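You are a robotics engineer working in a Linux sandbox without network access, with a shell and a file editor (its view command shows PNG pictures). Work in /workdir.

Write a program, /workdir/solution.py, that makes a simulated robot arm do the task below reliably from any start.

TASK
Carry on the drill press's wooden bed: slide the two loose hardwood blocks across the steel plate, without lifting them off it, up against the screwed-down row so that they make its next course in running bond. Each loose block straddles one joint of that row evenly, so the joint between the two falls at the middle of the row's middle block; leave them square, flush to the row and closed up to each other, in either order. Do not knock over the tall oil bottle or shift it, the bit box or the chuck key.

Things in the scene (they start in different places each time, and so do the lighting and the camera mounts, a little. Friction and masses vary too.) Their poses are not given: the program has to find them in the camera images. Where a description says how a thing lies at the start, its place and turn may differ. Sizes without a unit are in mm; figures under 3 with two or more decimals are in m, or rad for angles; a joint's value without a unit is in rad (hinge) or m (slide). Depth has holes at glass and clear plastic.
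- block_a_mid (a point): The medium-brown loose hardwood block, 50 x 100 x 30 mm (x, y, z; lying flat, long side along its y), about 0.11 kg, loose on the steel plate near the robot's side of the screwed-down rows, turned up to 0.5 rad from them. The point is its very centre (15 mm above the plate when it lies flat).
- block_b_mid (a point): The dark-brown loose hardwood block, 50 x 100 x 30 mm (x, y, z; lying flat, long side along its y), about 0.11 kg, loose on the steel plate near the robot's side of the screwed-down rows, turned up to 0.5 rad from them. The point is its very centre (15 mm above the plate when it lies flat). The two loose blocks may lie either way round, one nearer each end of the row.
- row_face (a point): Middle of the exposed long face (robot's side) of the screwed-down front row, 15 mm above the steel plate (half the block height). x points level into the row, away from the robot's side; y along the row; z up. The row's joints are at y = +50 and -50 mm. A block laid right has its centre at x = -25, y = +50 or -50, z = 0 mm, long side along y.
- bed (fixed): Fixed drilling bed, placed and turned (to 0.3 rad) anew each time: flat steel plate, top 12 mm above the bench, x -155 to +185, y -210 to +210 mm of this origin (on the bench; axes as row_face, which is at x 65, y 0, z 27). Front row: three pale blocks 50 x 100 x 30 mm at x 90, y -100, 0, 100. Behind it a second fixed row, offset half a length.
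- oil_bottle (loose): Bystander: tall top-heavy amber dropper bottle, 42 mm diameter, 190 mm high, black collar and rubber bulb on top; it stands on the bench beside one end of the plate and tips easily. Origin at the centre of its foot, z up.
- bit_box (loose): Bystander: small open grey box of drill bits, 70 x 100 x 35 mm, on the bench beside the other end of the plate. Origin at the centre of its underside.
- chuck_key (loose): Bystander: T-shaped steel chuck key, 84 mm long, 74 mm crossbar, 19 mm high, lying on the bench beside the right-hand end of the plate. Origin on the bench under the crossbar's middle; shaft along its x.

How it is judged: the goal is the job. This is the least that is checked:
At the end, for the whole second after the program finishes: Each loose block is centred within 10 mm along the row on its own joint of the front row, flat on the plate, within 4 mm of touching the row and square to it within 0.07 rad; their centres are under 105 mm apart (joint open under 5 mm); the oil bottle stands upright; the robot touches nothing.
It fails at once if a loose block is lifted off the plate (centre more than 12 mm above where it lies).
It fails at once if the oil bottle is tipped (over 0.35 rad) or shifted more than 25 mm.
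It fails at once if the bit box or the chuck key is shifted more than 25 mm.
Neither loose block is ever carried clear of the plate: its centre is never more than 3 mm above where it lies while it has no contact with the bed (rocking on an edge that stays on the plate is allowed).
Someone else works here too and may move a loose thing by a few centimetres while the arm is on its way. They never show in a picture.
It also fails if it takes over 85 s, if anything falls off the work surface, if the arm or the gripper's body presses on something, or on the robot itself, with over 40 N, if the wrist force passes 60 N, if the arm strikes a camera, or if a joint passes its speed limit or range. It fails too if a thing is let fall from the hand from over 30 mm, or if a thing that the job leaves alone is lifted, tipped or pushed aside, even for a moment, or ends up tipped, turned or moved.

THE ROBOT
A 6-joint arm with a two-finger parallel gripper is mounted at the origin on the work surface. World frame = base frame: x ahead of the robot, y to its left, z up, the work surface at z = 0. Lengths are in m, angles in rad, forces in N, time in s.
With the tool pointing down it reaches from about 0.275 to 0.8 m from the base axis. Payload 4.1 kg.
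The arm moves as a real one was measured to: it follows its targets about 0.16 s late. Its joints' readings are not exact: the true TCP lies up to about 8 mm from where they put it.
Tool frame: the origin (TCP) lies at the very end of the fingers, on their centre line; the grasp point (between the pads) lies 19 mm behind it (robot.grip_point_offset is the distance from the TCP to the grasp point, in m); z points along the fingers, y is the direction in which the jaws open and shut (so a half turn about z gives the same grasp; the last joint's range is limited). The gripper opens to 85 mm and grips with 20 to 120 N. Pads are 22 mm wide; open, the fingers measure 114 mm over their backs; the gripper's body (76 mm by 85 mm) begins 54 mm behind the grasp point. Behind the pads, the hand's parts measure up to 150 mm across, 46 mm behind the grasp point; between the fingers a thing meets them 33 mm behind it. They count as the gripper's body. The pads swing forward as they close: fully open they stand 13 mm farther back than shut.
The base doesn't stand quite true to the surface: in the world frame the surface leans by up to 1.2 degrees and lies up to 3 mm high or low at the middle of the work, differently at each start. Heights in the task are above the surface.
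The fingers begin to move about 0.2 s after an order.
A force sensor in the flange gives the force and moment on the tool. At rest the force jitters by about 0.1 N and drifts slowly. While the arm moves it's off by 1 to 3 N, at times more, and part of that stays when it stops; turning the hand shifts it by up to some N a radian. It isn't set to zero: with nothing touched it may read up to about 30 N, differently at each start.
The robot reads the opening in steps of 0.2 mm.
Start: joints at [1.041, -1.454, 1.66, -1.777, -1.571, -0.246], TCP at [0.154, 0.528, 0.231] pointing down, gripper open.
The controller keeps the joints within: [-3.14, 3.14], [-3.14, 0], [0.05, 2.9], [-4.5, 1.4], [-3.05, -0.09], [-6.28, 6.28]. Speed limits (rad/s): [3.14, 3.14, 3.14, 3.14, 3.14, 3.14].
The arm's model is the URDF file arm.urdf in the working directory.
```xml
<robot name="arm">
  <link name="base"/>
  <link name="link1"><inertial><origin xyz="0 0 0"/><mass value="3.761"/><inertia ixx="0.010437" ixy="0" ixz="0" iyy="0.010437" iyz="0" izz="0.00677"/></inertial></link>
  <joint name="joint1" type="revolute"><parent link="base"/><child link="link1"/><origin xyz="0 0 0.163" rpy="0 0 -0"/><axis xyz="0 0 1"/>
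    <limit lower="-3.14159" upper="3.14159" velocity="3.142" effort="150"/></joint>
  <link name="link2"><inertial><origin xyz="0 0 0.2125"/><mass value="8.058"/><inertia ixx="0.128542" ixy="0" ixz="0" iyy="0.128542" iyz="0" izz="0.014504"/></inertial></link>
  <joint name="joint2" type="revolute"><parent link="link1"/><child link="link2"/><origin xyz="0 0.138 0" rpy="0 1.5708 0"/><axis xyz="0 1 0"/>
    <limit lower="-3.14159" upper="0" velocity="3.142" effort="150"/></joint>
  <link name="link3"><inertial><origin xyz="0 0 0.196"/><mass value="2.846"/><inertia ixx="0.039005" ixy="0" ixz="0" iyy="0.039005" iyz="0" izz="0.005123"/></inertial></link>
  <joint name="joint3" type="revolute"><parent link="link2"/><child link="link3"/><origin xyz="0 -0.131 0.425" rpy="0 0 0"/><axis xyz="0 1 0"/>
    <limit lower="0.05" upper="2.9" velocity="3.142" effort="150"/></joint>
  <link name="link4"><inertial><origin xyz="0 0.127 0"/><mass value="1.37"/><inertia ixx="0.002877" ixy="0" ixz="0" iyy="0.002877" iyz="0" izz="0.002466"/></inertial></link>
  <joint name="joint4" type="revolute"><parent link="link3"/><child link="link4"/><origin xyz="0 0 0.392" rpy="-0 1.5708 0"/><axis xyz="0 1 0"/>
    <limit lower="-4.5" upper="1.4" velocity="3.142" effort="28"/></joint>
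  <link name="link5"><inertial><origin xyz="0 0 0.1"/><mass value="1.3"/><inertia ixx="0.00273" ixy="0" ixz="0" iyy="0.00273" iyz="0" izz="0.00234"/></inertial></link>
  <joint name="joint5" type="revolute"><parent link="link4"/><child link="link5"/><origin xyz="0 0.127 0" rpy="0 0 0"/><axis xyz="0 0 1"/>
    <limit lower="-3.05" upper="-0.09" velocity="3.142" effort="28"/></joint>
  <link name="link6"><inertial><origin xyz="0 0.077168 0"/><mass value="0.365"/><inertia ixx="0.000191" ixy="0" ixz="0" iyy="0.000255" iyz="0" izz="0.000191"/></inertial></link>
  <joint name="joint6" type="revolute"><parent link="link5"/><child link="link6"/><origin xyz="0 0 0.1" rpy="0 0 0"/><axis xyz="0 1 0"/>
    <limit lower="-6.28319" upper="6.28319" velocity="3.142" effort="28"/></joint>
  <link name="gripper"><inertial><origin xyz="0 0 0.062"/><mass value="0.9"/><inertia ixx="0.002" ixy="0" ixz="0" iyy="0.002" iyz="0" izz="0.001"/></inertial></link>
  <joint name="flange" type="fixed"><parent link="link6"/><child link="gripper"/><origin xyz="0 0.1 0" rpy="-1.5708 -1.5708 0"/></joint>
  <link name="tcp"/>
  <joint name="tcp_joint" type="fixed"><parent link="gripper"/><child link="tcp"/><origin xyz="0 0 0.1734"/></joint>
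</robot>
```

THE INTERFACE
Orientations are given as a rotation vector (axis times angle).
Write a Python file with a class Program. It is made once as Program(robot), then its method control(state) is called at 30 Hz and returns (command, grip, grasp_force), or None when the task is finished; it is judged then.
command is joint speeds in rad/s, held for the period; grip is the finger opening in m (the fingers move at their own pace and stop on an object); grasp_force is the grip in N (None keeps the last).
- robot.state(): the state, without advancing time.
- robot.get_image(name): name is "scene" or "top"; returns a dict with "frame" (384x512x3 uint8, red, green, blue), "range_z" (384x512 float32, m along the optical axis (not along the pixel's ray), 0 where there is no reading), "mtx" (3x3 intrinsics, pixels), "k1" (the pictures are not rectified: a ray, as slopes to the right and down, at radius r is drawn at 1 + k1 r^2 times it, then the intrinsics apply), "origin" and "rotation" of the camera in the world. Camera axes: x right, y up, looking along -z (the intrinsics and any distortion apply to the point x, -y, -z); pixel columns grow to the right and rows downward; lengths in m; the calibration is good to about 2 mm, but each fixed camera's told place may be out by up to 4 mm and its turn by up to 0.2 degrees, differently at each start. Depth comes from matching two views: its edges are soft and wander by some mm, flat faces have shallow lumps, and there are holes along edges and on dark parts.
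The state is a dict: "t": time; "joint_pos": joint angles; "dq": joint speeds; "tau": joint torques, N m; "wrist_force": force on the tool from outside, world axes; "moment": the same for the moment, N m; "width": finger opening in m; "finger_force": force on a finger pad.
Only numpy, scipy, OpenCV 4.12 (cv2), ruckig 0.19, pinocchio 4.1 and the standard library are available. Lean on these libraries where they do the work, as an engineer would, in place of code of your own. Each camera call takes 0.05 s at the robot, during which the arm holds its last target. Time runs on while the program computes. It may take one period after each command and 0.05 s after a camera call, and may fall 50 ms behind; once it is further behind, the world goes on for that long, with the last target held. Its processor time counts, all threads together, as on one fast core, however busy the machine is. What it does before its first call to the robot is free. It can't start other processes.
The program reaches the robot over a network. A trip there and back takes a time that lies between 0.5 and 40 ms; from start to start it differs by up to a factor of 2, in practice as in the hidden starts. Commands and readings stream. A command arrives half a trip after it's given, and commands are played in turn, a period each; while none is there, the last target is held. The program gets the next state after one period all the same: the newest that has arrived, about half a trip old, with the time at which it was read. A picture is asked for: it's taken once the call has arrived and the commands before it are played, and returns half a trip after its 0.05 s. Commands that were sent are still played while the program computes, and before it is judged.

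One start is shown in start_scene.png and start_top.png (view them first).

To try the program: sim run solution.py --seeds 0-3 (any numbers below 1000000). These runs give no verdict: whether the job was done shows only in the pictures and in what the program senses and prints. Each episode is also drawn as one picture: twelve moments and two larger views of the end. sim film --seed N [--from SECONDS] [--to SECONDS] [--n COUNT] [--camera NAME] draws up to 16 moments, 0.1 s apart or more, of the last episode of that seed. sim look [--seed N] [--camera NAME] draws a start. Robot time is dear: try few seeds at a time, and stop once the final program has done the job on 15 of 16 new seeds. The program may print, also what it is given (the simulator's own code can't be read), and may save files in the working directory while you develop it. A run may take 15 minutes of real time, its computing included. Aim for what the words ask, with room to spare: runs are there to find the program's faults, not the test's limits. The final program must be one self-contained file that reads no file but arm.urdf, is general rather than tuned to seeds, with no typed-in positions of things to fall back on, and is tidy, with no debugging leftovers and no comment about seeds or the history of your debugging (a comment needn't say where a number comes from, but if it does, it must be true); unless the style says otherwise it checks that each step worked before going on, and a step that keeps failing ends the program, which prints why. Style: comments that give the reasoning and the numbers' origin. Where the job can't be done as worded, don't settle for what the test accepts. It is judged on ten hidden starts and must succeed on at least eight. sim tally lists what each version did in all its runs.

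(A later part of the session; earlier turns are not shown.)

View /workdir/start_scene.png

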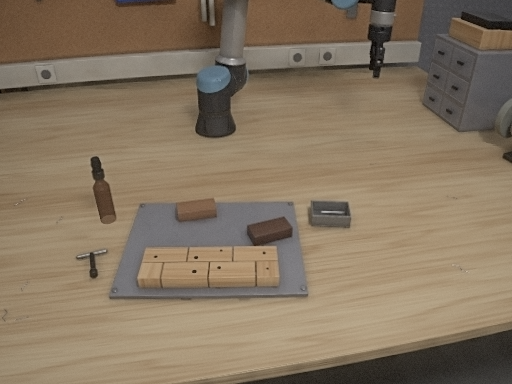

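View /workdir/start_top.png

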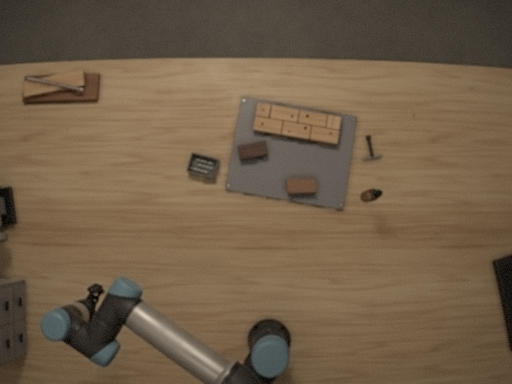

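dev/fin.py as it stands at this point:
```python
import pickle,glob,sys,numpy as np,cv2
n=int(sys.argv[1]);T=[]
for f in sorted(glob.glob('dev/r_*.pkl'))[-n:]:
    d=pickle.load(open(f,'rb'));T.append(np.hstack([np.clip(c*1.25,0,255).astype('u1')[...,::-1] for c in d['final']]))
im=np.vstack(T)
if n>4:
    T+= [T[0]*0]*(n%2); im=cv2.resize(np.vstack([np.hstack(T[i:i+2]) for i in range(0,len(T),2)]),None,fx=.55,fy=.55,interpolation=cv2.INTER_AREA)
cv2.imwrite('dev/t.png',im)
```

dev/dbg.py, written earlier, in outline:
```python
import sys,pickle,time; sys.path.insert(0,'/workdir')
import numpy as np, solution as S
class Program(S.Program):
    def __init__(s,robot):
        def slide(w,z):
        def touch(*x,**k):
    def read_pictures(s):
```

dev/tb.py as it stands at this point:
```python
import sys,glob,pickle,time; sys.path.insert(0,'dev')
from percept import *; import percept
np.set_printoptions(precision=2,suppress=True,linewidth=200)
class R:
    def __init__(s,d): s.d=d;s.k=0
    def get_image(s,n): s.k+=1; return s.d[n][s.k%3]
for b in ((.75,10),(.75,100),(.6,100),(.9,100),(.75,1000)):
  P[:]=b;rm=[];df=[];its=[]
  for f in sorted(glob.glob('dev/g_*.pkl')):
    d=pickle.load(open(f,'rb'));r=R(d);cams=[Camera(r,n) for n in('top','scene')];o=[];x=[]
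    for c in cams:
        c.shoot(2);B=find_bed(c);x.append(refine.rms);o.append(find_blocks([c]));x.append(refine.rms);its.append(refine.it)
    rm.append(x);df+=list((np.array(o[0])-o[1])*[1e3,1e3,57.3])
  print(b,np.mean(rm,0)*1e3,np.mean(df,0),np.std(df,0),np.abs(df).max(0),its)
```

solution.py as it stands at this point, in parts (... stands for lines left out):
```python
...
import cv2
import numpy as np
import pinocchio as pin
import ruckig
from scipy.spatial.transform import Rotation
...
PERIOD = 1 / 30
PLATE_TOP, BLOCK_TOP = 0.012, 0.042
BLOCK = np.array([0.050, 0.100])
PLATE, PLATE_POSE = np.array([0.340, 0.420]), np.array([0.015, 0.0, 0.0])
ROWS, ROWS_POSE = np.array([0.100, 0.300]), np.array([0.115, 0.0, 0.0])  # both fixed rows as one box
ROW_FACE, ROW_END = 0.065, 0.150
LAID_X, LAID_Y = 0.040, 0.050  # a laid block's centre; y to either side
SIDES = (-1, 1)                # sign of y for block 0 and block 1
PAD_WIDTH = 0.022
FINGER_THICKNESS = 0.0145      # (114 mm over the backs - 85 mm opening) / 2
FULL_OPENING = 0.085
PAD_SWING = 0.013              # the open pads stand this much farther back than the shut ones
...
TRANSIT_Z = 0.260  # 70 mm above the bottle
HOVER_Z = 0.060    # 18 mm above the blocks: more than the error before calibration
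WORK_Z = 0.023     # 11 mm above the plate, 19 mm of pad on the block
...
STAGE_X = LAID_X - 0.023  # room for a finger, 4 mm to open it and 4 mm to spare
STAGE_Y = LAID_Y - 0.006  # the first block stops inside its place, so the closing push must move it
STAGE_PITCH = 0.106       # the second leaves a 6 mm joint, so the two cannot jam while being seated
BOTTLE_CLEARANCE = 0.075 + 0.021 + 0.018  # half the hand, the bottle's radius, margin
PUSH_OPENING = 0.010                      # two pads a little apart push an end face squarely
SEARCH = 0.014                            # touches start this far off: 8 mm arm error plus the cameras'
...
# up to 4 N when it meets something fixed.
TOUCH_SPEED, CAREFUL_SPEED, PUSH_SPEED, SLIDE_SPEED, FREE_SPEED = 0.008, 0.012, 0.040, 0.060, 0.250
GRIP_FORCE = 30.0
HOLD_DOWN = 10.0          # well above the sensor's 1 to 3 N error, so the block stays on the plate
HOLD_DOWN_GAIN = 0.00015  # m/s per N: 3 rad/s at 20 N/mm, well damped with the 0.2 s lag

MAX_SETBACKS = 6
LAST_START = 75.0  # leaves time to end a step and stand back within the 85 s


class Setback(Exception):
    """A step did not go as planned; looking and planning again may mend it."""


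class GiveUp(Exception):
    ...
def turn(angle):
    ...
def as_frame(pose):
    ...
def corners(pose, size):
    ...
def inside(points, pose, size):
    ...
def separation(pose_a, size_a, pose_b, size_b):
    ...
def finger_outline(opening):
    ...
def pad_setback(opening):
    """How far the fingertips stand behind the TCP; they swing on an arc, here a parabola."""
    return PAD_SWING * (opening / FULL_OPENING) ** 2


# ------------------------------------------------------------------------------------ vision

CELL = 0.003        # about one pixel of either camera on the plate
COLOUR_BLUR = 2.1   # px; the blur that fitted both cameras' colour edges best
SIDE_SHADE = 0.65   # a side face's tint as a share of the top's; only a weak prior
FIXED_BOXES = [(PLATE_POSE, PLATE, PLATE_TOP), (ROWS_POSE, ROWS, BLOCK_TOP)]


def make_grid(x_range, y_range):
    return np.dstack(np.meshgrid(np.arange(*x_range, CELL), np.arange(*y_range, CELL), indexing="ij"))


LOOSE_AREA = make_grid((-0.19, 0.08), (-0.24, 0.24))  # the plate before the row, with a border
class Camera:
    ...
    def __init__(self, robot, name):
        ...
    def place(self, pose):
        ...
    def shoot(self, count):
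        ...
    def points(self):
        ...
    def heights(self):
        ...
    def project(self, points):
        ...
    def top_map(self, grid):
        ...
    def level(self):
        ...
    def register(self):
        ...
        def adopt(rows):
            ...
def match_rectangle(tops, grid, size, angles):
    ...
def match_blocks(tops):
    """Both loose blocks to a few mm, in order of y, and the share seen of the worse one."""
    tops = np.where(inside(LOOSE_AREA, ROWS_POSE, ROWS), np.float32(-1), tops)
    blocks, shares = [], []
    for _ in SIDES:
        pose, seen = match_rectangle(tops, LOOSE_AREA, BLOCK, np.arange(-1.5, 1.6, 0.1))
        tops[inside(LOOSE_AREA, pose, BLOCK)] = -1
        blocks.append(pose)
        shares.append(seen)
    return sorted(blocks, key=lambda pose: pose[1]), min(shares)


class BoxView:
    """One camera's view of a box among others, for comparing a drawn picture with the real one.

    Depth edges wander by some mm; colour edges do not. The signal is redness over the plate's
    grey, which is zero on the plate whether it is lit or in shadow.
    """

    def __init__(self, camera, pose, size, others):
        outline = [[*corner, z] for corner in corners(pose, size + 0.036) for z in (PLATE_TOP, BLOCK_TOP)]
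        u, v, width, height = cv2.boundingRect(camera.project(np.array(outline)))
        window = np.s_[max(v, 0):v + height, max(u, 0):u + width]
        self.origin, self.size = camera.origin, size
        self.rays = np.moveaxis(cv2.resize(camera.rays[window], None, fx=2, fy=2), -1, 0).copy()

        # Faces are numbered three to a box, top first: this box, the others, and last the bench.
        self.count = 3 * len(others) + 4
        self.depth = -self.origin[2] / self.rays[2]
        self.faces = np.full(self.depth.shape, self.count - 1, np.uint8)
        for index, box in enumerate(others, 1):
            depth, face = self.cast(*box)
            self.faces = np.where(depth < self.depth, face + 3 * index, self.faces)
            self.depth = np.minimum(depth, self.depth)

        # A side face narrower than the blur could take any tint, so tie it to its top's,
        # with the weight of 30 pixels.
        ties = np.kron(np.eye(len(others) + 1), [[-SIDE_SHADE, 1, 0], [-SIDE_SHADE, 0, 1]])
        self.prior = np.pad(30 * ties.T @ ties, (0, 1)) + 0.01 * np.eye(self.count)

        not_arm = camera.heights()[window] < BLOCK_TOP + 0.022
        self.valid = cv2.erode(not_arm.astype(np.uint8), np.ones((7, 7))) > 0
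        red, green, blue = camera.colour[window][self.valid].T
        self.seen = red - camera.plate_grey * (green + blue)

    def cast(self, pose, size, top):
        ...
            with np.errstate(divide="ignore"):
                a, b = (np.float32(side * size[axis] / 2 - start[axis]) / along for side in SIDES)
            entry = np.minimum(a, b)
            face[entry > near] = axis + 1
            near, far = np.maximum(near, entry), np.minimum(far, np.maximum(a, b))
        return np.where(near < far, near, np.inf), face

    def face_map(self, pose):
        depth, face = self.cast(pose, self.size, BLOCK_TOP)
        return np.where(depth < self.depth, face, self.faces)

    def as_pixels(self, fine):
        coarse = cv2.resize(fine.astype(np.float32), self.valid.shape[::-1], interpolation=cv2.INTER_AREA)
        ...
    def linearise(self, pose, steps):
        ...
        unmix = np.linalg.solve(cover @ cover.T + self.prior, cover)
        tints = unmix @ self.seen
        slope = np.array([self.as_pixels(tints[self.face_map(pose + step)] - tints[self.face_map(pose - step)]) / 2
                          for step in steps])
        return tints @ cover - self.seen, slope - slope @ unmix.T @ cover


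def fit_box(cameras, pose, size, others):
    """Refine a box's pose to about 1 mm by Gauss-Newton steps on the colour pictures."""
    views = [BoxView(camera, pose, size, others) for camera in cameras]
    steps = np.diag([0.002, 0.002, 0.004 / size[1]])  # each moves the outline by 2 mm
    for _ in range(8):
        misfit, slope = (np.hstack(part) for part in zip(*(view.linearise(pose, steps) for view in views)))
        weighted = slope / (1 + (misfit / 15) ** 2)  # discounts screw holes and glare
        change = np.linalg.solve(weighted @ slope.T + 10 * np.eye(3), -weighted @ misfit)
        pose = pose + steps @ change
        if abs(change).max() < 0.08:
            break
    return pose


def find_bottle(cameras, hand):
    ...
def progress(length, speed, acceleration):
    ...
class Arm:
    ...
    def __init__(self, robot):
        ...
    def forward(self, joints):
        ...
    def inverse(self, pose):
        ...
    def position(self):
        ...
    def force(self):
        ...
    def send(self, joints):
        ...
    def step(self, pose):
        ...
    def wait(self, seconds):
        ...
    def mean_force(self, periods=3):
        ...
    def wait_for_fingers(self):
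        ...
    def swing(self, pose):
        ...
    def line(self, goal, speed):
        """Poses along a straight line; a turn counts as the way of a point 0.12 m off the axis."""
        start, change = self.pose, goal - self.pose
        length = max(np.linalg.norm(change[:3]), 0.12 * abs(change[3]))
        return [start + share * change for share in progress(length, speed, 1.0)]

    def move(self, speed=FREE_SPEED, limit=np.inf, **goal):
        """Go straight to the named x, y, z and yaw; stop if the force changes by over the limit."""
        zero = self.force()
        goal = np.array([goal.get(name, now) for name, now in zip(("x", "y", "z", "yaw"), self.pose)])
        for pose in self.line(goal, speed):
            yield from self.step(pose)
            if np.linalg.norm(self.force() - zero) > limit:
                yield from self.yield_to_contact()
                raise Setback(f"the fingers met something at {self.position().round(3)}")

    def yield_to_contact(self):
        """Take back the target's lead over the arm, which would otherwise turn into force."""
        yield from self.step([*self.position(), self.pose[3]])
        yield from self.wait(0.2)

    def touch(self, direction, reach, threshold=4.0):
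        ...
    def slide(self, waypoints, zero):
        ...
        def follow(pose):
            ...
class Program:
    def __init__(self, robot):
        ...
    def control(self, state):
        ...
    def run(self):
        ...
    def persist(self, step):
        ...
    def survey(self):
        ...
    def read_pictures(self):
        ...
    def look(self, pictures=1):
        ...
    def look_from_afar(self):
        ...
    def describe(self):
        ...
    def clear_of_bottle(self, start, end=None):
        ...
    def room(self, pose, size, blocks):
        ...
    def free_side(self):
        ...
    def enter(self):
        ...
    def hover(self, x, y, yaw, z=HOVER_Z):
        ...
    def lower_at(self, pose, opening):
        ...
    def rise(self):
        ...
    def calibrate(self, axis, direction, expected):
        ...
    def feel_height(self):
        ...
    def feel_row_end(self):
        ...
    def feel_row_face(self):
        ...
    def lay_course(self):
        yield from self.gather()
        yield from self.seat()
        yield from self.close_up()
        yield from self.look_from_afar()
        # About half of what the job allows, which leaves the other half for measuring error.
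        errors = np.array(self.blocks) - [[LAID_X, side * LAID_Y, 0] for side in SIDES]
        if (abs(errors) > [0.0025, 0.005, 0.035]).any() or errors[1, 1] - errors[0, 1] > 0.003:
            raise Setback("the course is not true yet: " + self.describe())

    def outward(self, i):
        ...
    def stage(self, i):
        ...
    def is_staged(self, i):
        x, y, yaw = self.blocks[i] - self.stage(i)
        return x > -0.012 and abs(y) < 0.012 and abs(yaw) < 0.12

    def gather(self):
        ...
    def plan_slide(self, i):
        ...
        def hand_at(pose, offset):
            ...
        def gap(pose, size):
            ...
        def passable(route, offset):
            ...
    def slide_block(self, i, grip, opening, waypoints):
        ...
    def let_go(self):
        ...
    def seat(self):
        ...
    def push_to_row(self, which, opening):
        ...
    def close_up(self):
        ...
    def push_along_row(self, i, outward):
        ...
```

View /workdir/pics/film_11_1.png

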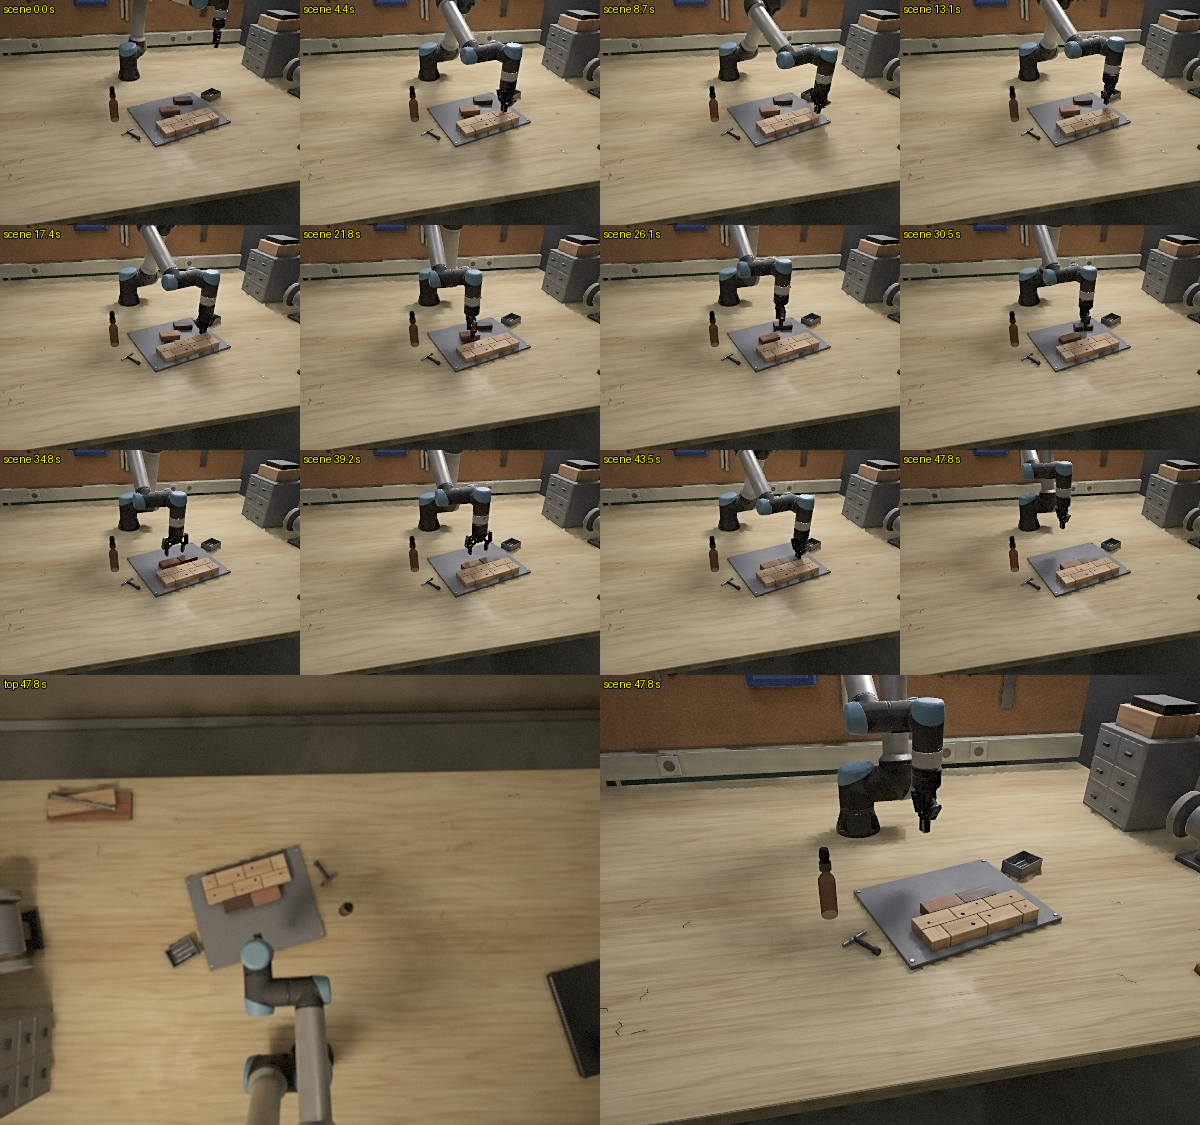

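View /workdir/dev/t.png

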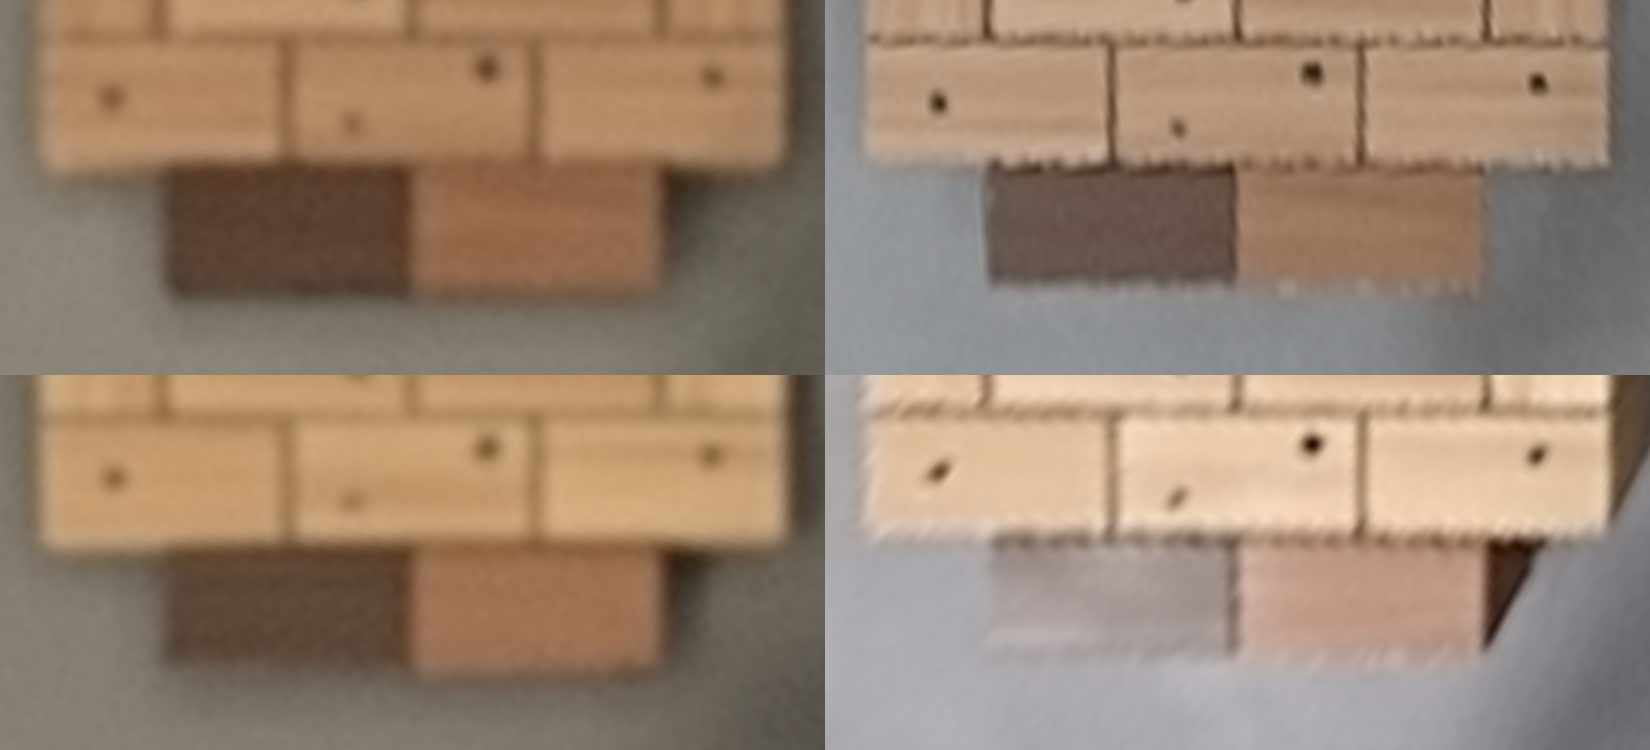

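```bash
cd /workdir; python3 - <<'E'
s=open('solution.py').read()
def rep(a,b):
    global s
    assert s.count(a)==1,a
    s=s.replace(a,b)
rep('''COLOUR_BLUR = 2.1   # px; the blur that fitted both cameras' colour edges best
''','''COLOUR_BLUR = 2.1   # px; the blur that fitted both cameras' colour edges best
DEPTH_BLUR = 1.2    # px
DEPTH_WEIGHT = 250  # colour levels per m: a block's height counts less than the 20 to 60 of its colour
''')
rep('''    Depth edges wander by some mm; colour edges do not. The signal is redness over the plate's
    grey, which is zero on the plate whether it is lit or in shadow.
''','''    Depth edges wander by some mm and colour edges do not, so colour leads; depth takes over where
    glare bleaches a block. Colour here is redness over the plate's grey, which is zero on the
    plate whether it is lit or in shadow.
''')
rep('''        self.seen = red - camera.plate_grey * (green + blue)
''','''        self.seen_colour = red - camera.plate_grey * (green + blue)
        self.seen_height = camera.heights()[window][self.valid]
''')
a=s.index("    def face_map"); b=s.index("def fit_box")
s=s[:a]+'''    def draw(self, pose):
        """The face and the height that each ray meets with the box at this pose."""
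        depth, face = self.cast(pose, self.size, BLOCK_TOP)
        height = self.origin[2] + self.rays[2] * np.minimum(depth, self.depth)
        return np.where(depth < self.depth, face, self.faces), height

    def as_pixels(self, fine, blur):
        coarse = cv2.resize(fine.astype(np.float32), self.valid.shape[::-1], interpolation=cv2.INTER_AREA)
        return cv2.GaussianBlur(coarse, (0, 0), blur)[self.valid]

    def linearise(self, pose, steps):
        """Misfit per pixel and its change per step of the pose, each face's tint being fitted."""
        faces, height = self.draw(pose)
        cover = np.array([self.as_pixels(faces == face, COLOUR_BLUR) for face in range(self.count)])
        unmix = np.linalg.solve(cover @ cover.T + self.prior, cover)
        tints = unmix @ self.seen_colour
        misfit = np.r_[tints @ cover - self.seen_colour,
                       DEPTH_WEIGHT * (self.as_pixels(height, DEPTH_BLUR) - self.seen_height)]
        slopes = []
        for step in steps:
            (faces_on, height_on), (faces_back, height_back) = self.draw(pose + step), self.draw(pose - step)
            colour = self.as_pixels(tints[faces_on] - tints[faces_back], COLOUR_BLUR)
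            colour = colour - unmix @ colour @ cover  # less what new tints would make up for
            slopes.append(np.r_[colour, DEPTH_WEIGHT * self.as_pixels(height_on - height_back, DEPTH_BLUR)] / 2)
        return misfit, np.array(slopes)


'''+s[b:]
rep("Refine a box's pose to about 1 mm by Gauss-Newton steps on the colour pictures.","Refine a box's pose to a mm or two by Gauss-Newton steps.")
rep('''        for pose in self.line(goal, speed):
            yield from self.step(pose)
            if np.linalg.norm(self.force() - zero) > limit:
                yield from self.yield_to_contact()
''','''        way = (goal - self.pose)[:3]
        for pose in self.line(goal, speed):
            yield from self.step(pose)
            if np.linalg.norm(self.force() - zero) > limit:
                yield from self.yield_to_contact(-0.002 * way / np.linalg.norm(way))
''')
rep("def yield_to_contact(self):","def yield_to_contact(self, retreat=0.0):")
rep("[*self.position(), self.pose[3]])\n        yield from self.wait(0.2)","[*(self.position() + retreat), self.pose[3]])\n        yield from self.wait(0.2)")
rep("abs(yaw) < 0.12","abs(yaw) < 0.15")
open('solution.py','w').write(s)
E
cat > dev/tb.py <<'E'
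import sys,glob,pickle,time; sys.path.insert(0,'.')
import solution as S, numpy as np
np.set_printoptions(precision=2,suppress=True,linewidth=200)
class R:
    def __init__(s,d): s.d=d;s.k=0
    def get_image(s,n): s.k+=1; return s.d[n][s.k%3]
for w in (0,250,400,600):
  S.DEPTH_WEIGHT=w;df=[];yw=[]
  for f in sorted(glob.glob('dev/g_*.pkl')):
    r=R(pickle.load(open(f,'rb')));o=[];B=[]
    for n in('top','scene'):
        c=S.Camera(r,n);B.append(c.register());b,_=S.match_blocks(c.top_map(S.LOOSE_AREA))
        for i in(0,1): b[i]=S.fit_box([c],b[i],S.BLOCK,S.FIXED_BOXES+[(b[1-i],S.BLOCK,S.BLOCK_TOP)])
        o.append(b)
    df+=list((np.array(o[0])-o[1])*[1e3,1e3,57.3]);yw.append((B[0][1,0]-B[1][1,0])*57.3)
  print(w,np.mean(df,0),np.std(df,0),np.abs(df).max(0),np.std(yw))
E
OMP_NUM_THREADS=1 python3 dev/tb.py
cat > dev/tplan.py <<'E'
import sys,time,collections; sys.path.insert(0,'.')
import solution as S, numpy as np
np.set_printoptions(precision=3,suppress=True)
rng=np.random.default_rng(0)
for dist in(0,1):
  res=collections.Counter();tm=0;shown=0
  for k in range(300):
    p=S.Program.__new__(S.Program)
    while True:
        b=[np.array([rng.uniform(-.105,.01),s*rng.uniform(.025,.15),rng.uniform(-.8,.8)]) for s in(-1,1)]
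        p.bottle=np.array([rng.uniform(-.11,-.05),rng.choice([-1,1])*rng.uniform(.278,.305)])
        if S.separation(b[0],S.BLOCK,b[1],S.BLOCK)<.015 or min(S.separation(x,S.BLOCK,S.ROWS_POSE,S.ROWS) for x in b)<.02: continue
        if dist:
            a=rng.uniform(0,6.3);d=rng.uniform(.02,.045)*np.array([np.cos(a),np.sin(a)]);j=rng.integers(3)
            if j<2:b[j][:2]+=d
            else:p.bottle+=d
        if S.separation(b[0],S.BLOCK,b[1],S.BLOCK)>.002 and min(S.separation(x,S.BLOCK,S.ROWS_POSE,S.ROWS) for x in b)>.002 and max(abs(S.corners(x,S.BLOCK)[:,1]).max() for x in b)<.21: break
    p.blocks=sorted(b,key=lambda x:x[1]);n=0;b0=np.array(p.blocks)
    for _ in range(4):
        order=sorted((i for i in(0,1) if not p.is_staged(i)),key=p.outward)
        t=time.time();pl=next(filter(None,map(p.plan_slide,order)),None);tm=max(tm,time.time()-t)
        if pl is None:break
        if abs(S.corners(pl[1],S.finger_outline(pl[2]))[:,1]).max()>.21: res['edge']+=1
        p.blocks[pl[0]]=p.stage(pl[0]);n+=1
    res[(n,len(order))]+=1
    if order and shown<12: shown+=1;print(b0.ravel(),p.bottle,order)
  print(res,tm)
E
python3 dev/tplan.py
```

```text
0 [-0.32 -0.22  0.39] [1.57 0.93 1.96] [3.04 1.94 6.98] 0.37662081340674247
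250 [-0.17  0.05  0.26] [1.61 1.05 1.07] [3.05 2.   2.98] 0.38391968120965764
400 [0.07 0.24 0.41] [1.77 1.14 1.7 ] [3.78 2.67 6.27] 0.3947910340861589
600 [0.36 0.37 0.24] [2.07 1.24 1.42] [4.7  3.01 4.49] 0.41409723833993933
Counter({(2, 0): 297, (1, 0): 3}) 0.23499035835266113
Counter({(2, 0): 298, (1, 0): 2}) 0.2520639896392822
```

```bash
cd /workdir; sim run dev/dbg.py --seeds 2-7; python3 dev/fin.py 6
```

View /workdir/dev/t.png

```text
seed 2: ran (47.06 s, 0.39 s of it while the program computed)
  peaks (forces smoothed over 0.04 s; joint_speed as a share of its limit): {'wrist_N': 21.43, 'joint_speed': 0.65}
  printed:
      look t 0.0 True [  9.9 -29.6  -0.3] [-68.9 102.6 -15.2] [-67.5 286.5]
      touch t 6.1 [-0. -0. -1.] [ 100.  -100.    47.8] peak 17
      look t 7.1 True [ 10.1 -29.4  -0.7] [-68.7 102.8 -14.7] [-67.8 285.7]
      touch t 11.7 [0. 1. 0.] [ 115.  -162.7   22.9] peak 9
      look t 13.3 True [  9.7 -29.5  -0.4] [-69.4 102.2 -14.5] [-67.7 287.1]
      touch t 18.6 [1. 0. 0.] [  57.8 -135.    22.8] peak 19
      look t 20.2 True [ 11.3 -28.8  -0.3] [-69.3 102.3 -15.5] [-68.1 286.1]
      slide t 24.0 preload 0.3s f0 2.3 fz 6.4..10.3 fxy 3.5 dz -0.4 w 49.3
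      look t 26.0 True [ 19.1 -44.4  -0.4] [-68.5 103.3 -13.3] [-66.1 285.6]
      slide t 31.1 preload 0.2s f0 2.7 fz 6.4..13.2 fxy 4.7 dz 0.0 w 49.3
      look t 33.1 True [ 20.7 -45.2   0.3] [18.7 62.1  0.5] [-67.1 285.4]
      touch t 37.5 [1, 0, 0] [ 3.6  8.8 10. ] peak 20
      look t 39.2 True [ 42.2 -44.2  -3.2] [41.5 63.2 -0.5] [-67.3 286.3]
      look t 44.9 True [ 41.4 -51.7  -0.3] [40.8 48.1  0.4] [-67.9 286.7]
    Done: block at y -51.7 mm, -1.4 mm off the row, turned -0.004 rad; block at y +48.1 mm, -0.8 mm off the row, turned +0.006 rad
       /workdir/dev/r_1799217730202743101.pkl
seed 3: ran (48.27 s, 0.5 s of it while the program computed)
  peaks (forces smoothed over 0.04 s; joint_speed as a share of its limit): {'wrist_N': 21.94, 'joint_speed': 0.74}
  printed:
      look t 0.0 True [ -79.8 -119.4  -37.5] [-31.8  45.2  11.3] [ -69.6 -280.6]
      touch t 6.3 [-0. -0. -1.] [100.  100.   44.6] peak 17
      look t 7.3 True [ -79.7 -119.1  -37.2] [-32.9  46.9  11.5] [ -69.2 -280.9]
      touch t 11.6 [-0. -1. -0.] [115.  164.9  22.8] peak 9
      look t 13.3 True [ -80.1 -119.3  -36.7] [-33.6  43.9  15. ] [ -69.7 -280.5]
      touch t 18.6 [1. 0. 0.] [ 58.  135.   22.8] peak 20
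      look t 20.3 True [ -79.4 -118.6  -37.3] [-33.3  45.4  11. ] [ -69.  -280.8]
      slide t 24.6 preload 0.2s f0 4.8 fz 6.0..12.8 fxy 3.6 dz -0.1 w 50.0
      look t 26.7 True [ -80.9 -118.9  -39.4] [18.  44.6 -3.3] [ -69.9 -281. ]
      slide t 32.0 preload 0.2s f0 3.2 fz 6.5..13.0 fxy 3.8 dz 0.1 w 49.3
      look t 34.1 True [ 19.4 -62.9  -0.9] [19.  43.1 -4.1] [ -69.4 -280.2]
      touch t 38.6 [1, 0, 0] [ 4.1 -8.7 10. ] peak 21
      look t 40.3 True [ 41.7 -63.1   0.7] [41.4 44.6 -0.5] [ -69.4 -280. ]
      look t 46.0 True [ 41.  -47.3  -0.7] [41.4 51.  -0.4] [ -69.7 -280.6]
    Done: block at y -47.3 mm, -1.0 mm off the row, turned -0.013 rad; block at y +51.0 mm, -1.4 mm off the row, turned -0.008 rad
       /workdir/dev/r_1799217727544008019.pkl
seed 4: ran (50.28 s, 0.38 s of it while the program computed)
  peaks (forces smoothed over 0.04 s; joint_speed as a share of its limit): {'wrist_N': 19.38, 'joint_speed': 0.7}
  printed:
      look t 0.0 True [ -49.2 -132.8  -38.3] [-98.4 144.6 -16.2] [-61.  300.5]
      touch t 6.0 [-0. -0. -1.] [ 100.  -100.    46.8] peak 13
      look t 7.1 True [ -49.  -132.6  -38.2] [-98.7 145.4 -17. ] [-59.9 300.5]
      touch t 12.3 [0. 1. 0.] [ 115.  -157.9   22.9] peak 8
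      look t 13.9 True [ -49.  -132.6  -38.2] [-98.7 145.4 -17. ] [-60.  301.2]
      touch t 19.5 [1. 0. 0.] [ 60.4 -80.   22.8] peak 19
      look t 20.8 True [ -51.3 -134.4  -39.8] [-98.6 144.3 -16.5] [-59.9 301.4]
      slide t 26.2 preload 0.3s f0 2.2 fz 6.3..12.3 fxy 4.9 dz -0.2 w 49.5
      look t 28.4 True [ 19.2 -46.5   0.8] [-100.5  144.7  -16.5] [-60.6 300.8]
      slide t 34.3 preload 0.3s f0 1.7 fz 6.2..12.3 fxy 3.8 dz -0.1 w 49.3
      look t 36.4 True [ 18.1 -46.8   3.3] [18.8 61.5  0. ] [-60.3 300.6]
      touch t 40.8 [1, 0, 0] [ 3.6  7.8 10. ] peak 18
      look t 42.5 True [ 40.8 -47.6  -0.3] [40.  61.1  2.2] [-60.8 300.9]
      look t 48.1 True [ 40.6 -51.7  -1.6] [40.8 49.3  0.6] [-60.7 301.2]
    Done: block at y -51.7 mm, -0.6 mm off the row, turned -0.028 rad; block at y +49.3 mm, -0.8 mm off the row, turned +0.010 rad
       /workdir/dev/r_1799217733677559793.pkl
seed 5: ran (47.31 s, 0.49 s of it while the program computed)
  peaks (forces smoothed over 0.04 s; joint_speed as a share of its limit): {'wrist_N': 21.52, 'joint_speed': 0.79}
  printed:
      look t 0.0 True [-30.9 -47.3   8.5] [-26.4 144.2 -14.5] [ -79.3 -281.3]
      touch t 5.7 [-0. -0. -1.] [100.  100.   47.8] peak 15
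      look t 6.7 True [-29.6 -46.8   6.4] [-27.1 144.4 -13.8] [ -78.1 -279.7]
      touch t 11.0 [-0. -1. -0.] [115.  164.8  22.8] peak 9
      look t 12.7 True [-29.6 -46.8   6.4] [-27.1 144.4 -13.8] [ -77.4 -280.3]
      touch t 17.8 [1. 0. 0.] [ 56.5 125.   22.8] peak 17
      look t 19.4 True [-31.1 -46.8   9.7] [-26.6 144.  -14.2] [ -78.8 -281.1]
      slide t 23.7 preload 0.2s f0 3.3 fz 6.1..12.8 fxy 5.4 dz -0.2 w 49.7
      look t 25.8 True [ 16.7 -44.3   1.2] [-28.9 144.8 -16.1] [ -78.5 -280.8]
      slide t 30.9 preload 0.3s f0 2.6 fz 5.9..11.3 fxy 4.1 dz -0.4 w 49.3
      look t 32.9 True [ 18.8 -44.7   1.1] [18.6 64.5  0.8] [ -78.7 -280.2]
      touch t 37.5 [1, 0, 0] [ 4.6  8.9 10. ] peak 21
      look t 39.2 True [ 41.1 -43.2   2. ] [36.2 62.1  4.4] [ -78.4 -280.6]
      look t 45.0 True [ 39.8 -47.1   0.2] [40.  50.9  0.2] [ -78.7 -281.1]
    Done: block at y -47.1 mm, 0.2 mm off the row, turned +0.004 rad; block at y +50.9 mm, -0.0 mm off the row, turned +0.003 rad
       /workdir/dev/r_1799217727622918194.pkl
seed 6: ran (49.81 s, 0.38 s of it while the program computed)
  peaks (forces smoothed over 0.04 s; joint_speed as a share of its limit): {'wrist_N': 25.06, 'joint_speed': 0.73}
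  printed:
      look t 0.0 True [ -67.4 -106.3   42.8] [-87.8  82.4   6. ] [-52.1 296.7]
      touch t 6.5 [-0. -0. -1.] [ 100.1 -100.    44.7] peak 17
      look t 7.5 True [ -67.4 -106.3   43.3] [-88.   82.9   5.9] [-53.  296.7]
      touch t 12.6 [0. 1. 0.] [ 115.  -158.6   22.9] peak 9
      look t 14.2 True [ -67.4 -106.3   43.3] [-88.   82.9   5.9] [-52.4 295.9]
      touch t 19.3 [1. 0. 0.] [  56.7 -135.    22.8] peak 19
      look t 21.2 True [ -67.  -106.5   43. ] [-88.4  81.3   5.2] [-52.4 296.9]
      slide t 26.6 preload 0.2s f0 2.8 fz 6.0..12.1 fxy 4.0 dz -0.1 w 49.3
      look t 28.6 True [ -67.5 -105.7   47.8] [17.7 43.8  1. ] [-52.  296.2]
      slide t 33.6 preload 0.2s f0 2.5 fz 6.3..12.6 fxy 3.6 dz -0.1 w 49.3
      look t 35.7 True [ 18.7 -63.1  -1.3] [18.8 42.8  1.4] [-52.4 296.7]
      touch t 40.2 [1, 0, 0] [ 4.  -9.1 10. ] peak 25
      look t 41.9 True [ 39.9 -63.4   2.2] [39.7 43.1 -0.9] [-52.2 296.3]
      look t 47.6 True [ 39.6 -49.7  -0.8] [40.7 50.7  0.8] [-52.7 296.7]
    Done: block at y -49.7 mm, 0.4 mm off the row, turned -0.015 rad; block at y +50.7 mm, -0.7 mm off the row, turned +0.014 rad
       /workdir/dev/r_1799217777703192329.pkl
seed 7: ran (48.88 s, 0.36 s of it while the program computed)
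  peaks (forces smoothed over 0.04 s; joint_speed as a share of its limit): {'wrist_N': 18.58, 'joint_speed': 0.67}
  printed:
      look t 0.0 True [-26.1 -53.5   6. ] [-38.5 137.4 -18.6] [-81.3 287.7]
      touch t 6.0 [-0. -0. -1.] [ 100. -100.   46.] peak 12
      look t 7.1 True [-26.5 -53.4   6.1] [-38.8 137.5 -18.6] [-81.8 287.5]
      touch t 12.3 [0. 1. 0.] [ 115.  -157.3   22.8] peak 7
      look t 14.0 True [-26.7 -53.8   5.3] [-39.1 137.2 -18.8] [-80.7 287.8]
      touch t 19.4 [1. 0. 0.] [  59.5 -135.    22.8] peak 17
      look t 21.1 True [-28.  -53.7   5.2] [-38.5 137.5 -17.5] [-80.9 287.5]
      slide t 25.4 preload 0.3s f0 2.3 fz 6.2..12.1 fxy 4.0 dz -0.3 w 49.5
      look t 27.5 True [ 19.7 -44.4   2.2] [-40.4 137.3 -20.2] [-81.6 288.1]
      slide t 32.8 preload 0.5s f0 2.0 fz 5.7..11.0 fxy 4.9 dz -0.8 w 49.3
      look t 34.9 True [ 19.6 -44.    1.2] [19.7 62.  -0.1] [-81.  287.5]
      touch t 39.3 [1, 0, 0] [ 3.6  8.9 10. ] peak 18
      look t 41.0 True [ 42.3 -44.9   0.2] [39.2 62.2 -1. ] [-81.5 287.3]
      look t 46.6 True [ 41.4 -50.9   0. ] [41.4 48.9 -1. ] [-81.4 287.9]
    Done: block at y -50.9 mm, -1.4 mm off the row, turned +0.000 rad; block at y +48.9 mm, -1.4 mm off the row, turned -0.017 rad
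       /workdir/dev/r_1799217771436161993.pkl
seed 2 drawn, picture: /workdir/pics/film_17_2.png
seed 3 drawn, picture: /workdir/pics/film_17_3.png
seed 4 drawn, picture: /workdir/pics/film_17_4.png
seed 5 drawn, picture: /workdir/pics/film_17_5.png
seed 6 drawn, picture: /workdir/pics/film_17_6.png
seed 7 drawn, picture: /workdir/pics/film_17_7.png
6 run
```

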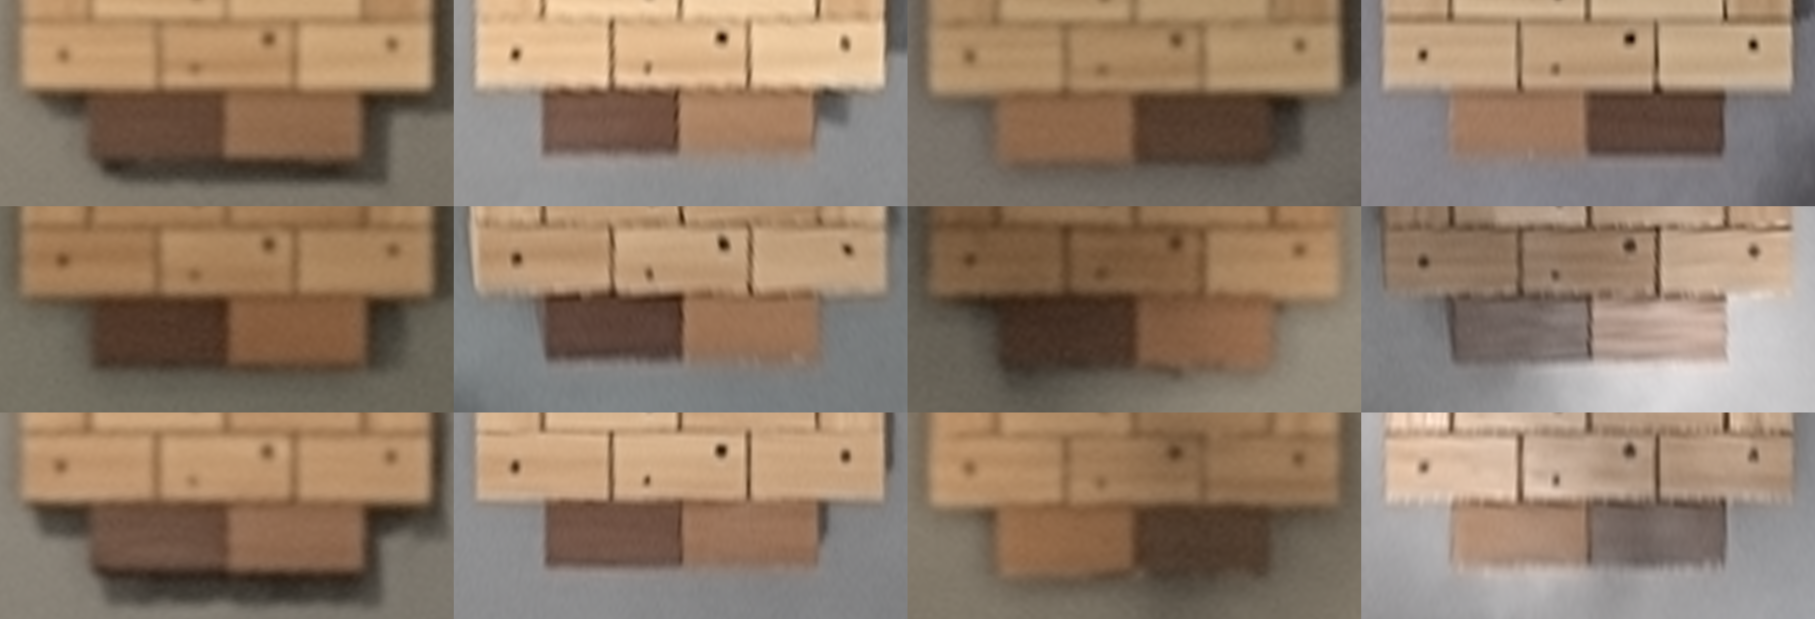

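```bash
cd /workdir; python3 - <<'E'
s=open('solution.py').read()
def rep(a,b):
    global s
    assert s.count(a)==1,a
    s=s.replace(a,b)
rep("LAST_START = 75.0  # leaves time to end a step and stand back within the 85 s","LAST_START = 73.0  # the longest step and standing back take about 11 of the 85 s")
rep("a point 0.12 m off","a point 0.15 m off"); rep("0.12 * abs(change[3])","0.15 * abs(change[3])")
rep("# About half of what the job allows, which leaves the other half for measuring error.","# Half to three quarters of what the job allows; the rest is left for measuring error.")
rep("[0.0025, 0.005, 0.035]","[0.003, 0.005, 0.045]")
open('solution.py','w').write(s)
E
cat > dev/stressA.py <<'E'
import sys; sys.path.insert(0,'/workdir/dev')
import dbg, numpy as np
class Program(dbg.Program):
    done=False
    def lay_course(s):
        if not s.done:
            s.done=True
            i=int(np.argmax([b[0] for b in s.blocks]))
            print('PREP: push block',i,'straight to the row')
            old=[b.copy() for b in s.blocks]
            yield from s.push_to_row((i,),.05)
            s.blocks=old
            print('PREP done',s.arm.state['t'])
        yield from super().lay_course()
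E
cat > dev/stressC.py <<'E'
import sys; sys.path.insert(0,'/workdir/dev')
import dbg, numpy as np
class Program(dbg.Program):
    n=0
    def slide_block(s,i,grip,o,w):
        s.n+=1
        if s.n==1: print('STRESS: aim 25 mm off'); grip=grip+[.025,0,0]
        yield from super().slide_block(i,grip,o,w)
E
sim run dev/stressA.py --seeds 2-2; sim run dev/stressA.py --seeds 5-5; sim run dev/stressC.py --seeds 6-6; python3 dev/fin.py 3
```

View /workdir/dev/t.png

```text
seed 2: ran (54.64 s, 0.41 s of it while the program computed)
  peaks (forces smoothed over 0.04 s; joint_speed as a share of its limit): {'wrist_N': 22.53, 'joint_speed': 0.52}
  printed:
      look t 0.0 True [  9.9 -29.6  -0.3] [-68.9 102.6 -15.2] [-67.5 286.5]
      touch t 6.1 [-0. -0. -1.] [ 100.  -100.    47.8] peak 16
      look t 7.1 True [ 10.  -29.6   0.2] [-68.8 102.9 -14.3] [-67.1 286.2]
      touch t 11.7 [0. 1. 0.] [ 115.  -162.7   22.9] peak 9
      look t 13.5 True [ 10.  -29.5  -0.5] [-69.  102.7 -14.8] [-67.2 285.3]
      touch t 18.7 [1. 0. 0.] [  57.8 -135.    22.8] peak 19
    PREP: push block 0 straight to the row
      look t 20.1 True [ 11.4 -28.8   1.4] [-69.1 103.  -14.1] [-67.  286.6]
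      touch t 24.7 [1, 0, 0] [  3.8 -29.6  18.5] peak 22
    PREP done 25.2083
      look t 26.5 True [ 41.5 -28.8   1.6] [-68.7 102.3 -13.9] [-68.  286.4]
    26.5 s, lay_course: a block is not where it was
      look t 27.6 True [ 41.6 -30.    0. ] [-67.8 103.6 -11.9] [-67.4 286.1]
      slide t 32.6 preload 0.2s f0 2.8 fz 6.1..13.1 fxy 4.0 dz 0.1 w 49.3
      look t 34.8 True [ 42.6 -29.5   3. ] [18.4 77.4  0.5] [-67.3 285.9]
      touch t 38.6 [1, 0, 0] [  3.8 -29.9  18.4] peak 23
      look t 39.9 True [ 42.2 -30.   -0.1] [18.4 76.8  1.3] [-66.9 286.6]
      touch t 44.2 [1, 0, 0] [ 3.5 77.3 18.4] peak 22
      look t 46.0 True [ 42.4 -30.    0. ] [39.  78.2  0.9] [-66.5 287.3]
      look t 52.4 True [ 41.3 -51.6  -0.6] [40.7 48.1  0.5] [-67.9 286.6]
    Done: block at y -51.6 mm, -1.3 mm off the row, turned -0.011 rad; block at y +48.1 mm, -0.7 mm off the row, turned +0.008 rad
       /workdir/dev/r_1799217873648359721.pkl
seed 2 drawn, picture: /workdir/pics/film_18_2.png
1 run
seed 5: ran (57.13 s, 0.4 s of it while the program computed)
  peaks (forces smoothed over 0.04 s; joint_speed as a share of its limit): {'wrist_N': 21.54, 'joint_speed': 0.65}
  printed:
      look t 0.0 True [-30.9 -47.3   8.5] [-26.4 144.2 -14.5] [ -79.3 -281.3]
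      touch t 5.7 [-0. -0. -1.] [100.  100.   47.9] peak 15
      look t 6.7 True [-30.1 -47.2   7.4] [-27.  143.2 -13.3] [ -78.9 -280.8]
      touch t 11.0 [-0. -1. -0.] [115.  164.8  22.8] peak 9
      look t 12.8 True [-30.1 -47.2   7.4] [-27.  143.2 -13.3] [ -79.  -280.9]
      touch t 17.9 [1. 0. 0.] [ 56.5 125.   22.8] peak 17
    PREP: push block 1 straight to the row
      look t 19.3 True [-30.  -46.5   9.8] [-27.  145.3 -16.5] [ -78.7 -280.8]
      touch t 25.1 [1, 0, 0] [  4.  143.2  18.5] peak 21
    PREP done 25.625
      look t 27.0 True [-32.5 -46.8   5.6] [ 39.1 151.6  -0. ] [ -79.2 -280.6]
    27.0 s, lay_course: a block is not where it was
      look t 27.4 True [-31.9 -45.5  12.6] [ 39.5 151.    1. ] [ -78.9 -280.5]
      slide t 31.7 preload 0.2s f0 4.3 fz 6.1..12.8 fxy 3.7 dz -0.1 w 50.0
      look t 33.9 True [ 17.  -43.7   3.2] [ 42.  153.9   4.8] [ -80.3 -281.2]
      slide t 40.4 preload 0.4s f0 1.9 fz 4.8..13.4 fxy 4.8 dz -0.9 w 49.5
      look t 42.6 True [ 19.5 -44.7   2. ] [18.4 63.6  0.9] [ -78.8 -280.7]
      touch t 47.3 [1, 0, 0] [ 4.6  9.2 10. ] peak 21
      look t 49.1 True [ 41.1 -45.5   1. ] [38.1 62.8  0.4] [ -78.7 -280.4]
      look t 54.9 True [ 39.9 -47.2   0.2] [39.9 50.8 -0.1] [ -78.9 -281.2]
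    Done: block at y -47.2 mm, 0.1 mm off the row, turned +0.003 rad; block at y +50.8 mm, 0.1 mm off the row, turned -0.002 rad
       /workdir/dev/r_1799217933484280174.pkl
seed 5 drawn, picture: /workdir/pics/film_19_5.png
1 run
seed 6: ran (52.91 s, 0.44 s of it while the program computed)
  peaks (forces smoothed over 0.04 s; joint_speed as a share of its limit): {'wrist_N': 27.53, 'joint_speed': 0.59}
  printed:
      look t 0.0 True [ -67.4 -106.3   42.8] [-87.8  82.4   6. ] [-52.1 296.7]
      touch t 6.5 [-0. -0. -1.] [ 100.1 -100.    44.7] peak 17
      look t 7.5 True [ -67.  -106.4   42. ] [-88.   82.9   6. ] [-52.5 296.4]
      touch t 12.6 [0. 1. 0.] [ 115.  -158.6   22.9] peak 9
      look t 14.4 True [ -67.  -106.4   42. ] [-88.   82.9   6. ] [-52.6 296.5]
      touch t 19.5 [1. 0. 0.] [  56.7 -135.    22.8] peak 20
    STRESS: aim 25 mm off
      look t 21.4 True [ -67.4 -105.9   43.2] [-87.9  81.9   4.2] [-52.5 295.8]
    22.9 s, lay_course: the fingers met something at [-0.1  0.1  0. ]
      look t 23.8 True [ -67.6 -106.    42.9] [-88.5  81.5   5. ] [-52.5 296.4]
      slide t 29.1 preload 0.1s f0 5.2 fz 6.0..12.3 fxy 4.1 dz 0.0 w 49.5
      look t 31.1 True [ -68.9 -106.3   42.1] [17.8 44.4  1.8] [-52.3 296.5]
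      slide t 36.4 preload 0.2s f0 2.5 fz 6.5..12.8 fxy 3.0 dz -0.1 w 49.3
      look t 38.7 True [ 19.8 -62.2  -2.4] [18.8 44.   2.5] [-52.  295.5]
      touch t 43.2 [1, 0, 0] [ 4.  -8.8 10. ] peak 24
      look t 45.0 True [ 40.  -62.2  -0.5] [40.3 43.9 -0.6] [-52.2 295.1]
      look t 50.7 True [ 39.2 -49.   -0.4] [40.3 50.7  1.9] [-53.7 295.8]
    Done: block at y -49.0 mm, 0.8 mm off the row, turned -0.007 rad; block at y +50.7 mm, -0.3 mm off the row, turned +0.032 rad
       /workdir/dev/r_1799217995473448119.pkl
seed 6 drawn, picture: /workdir/pics/film_20_6.png
1 run
```

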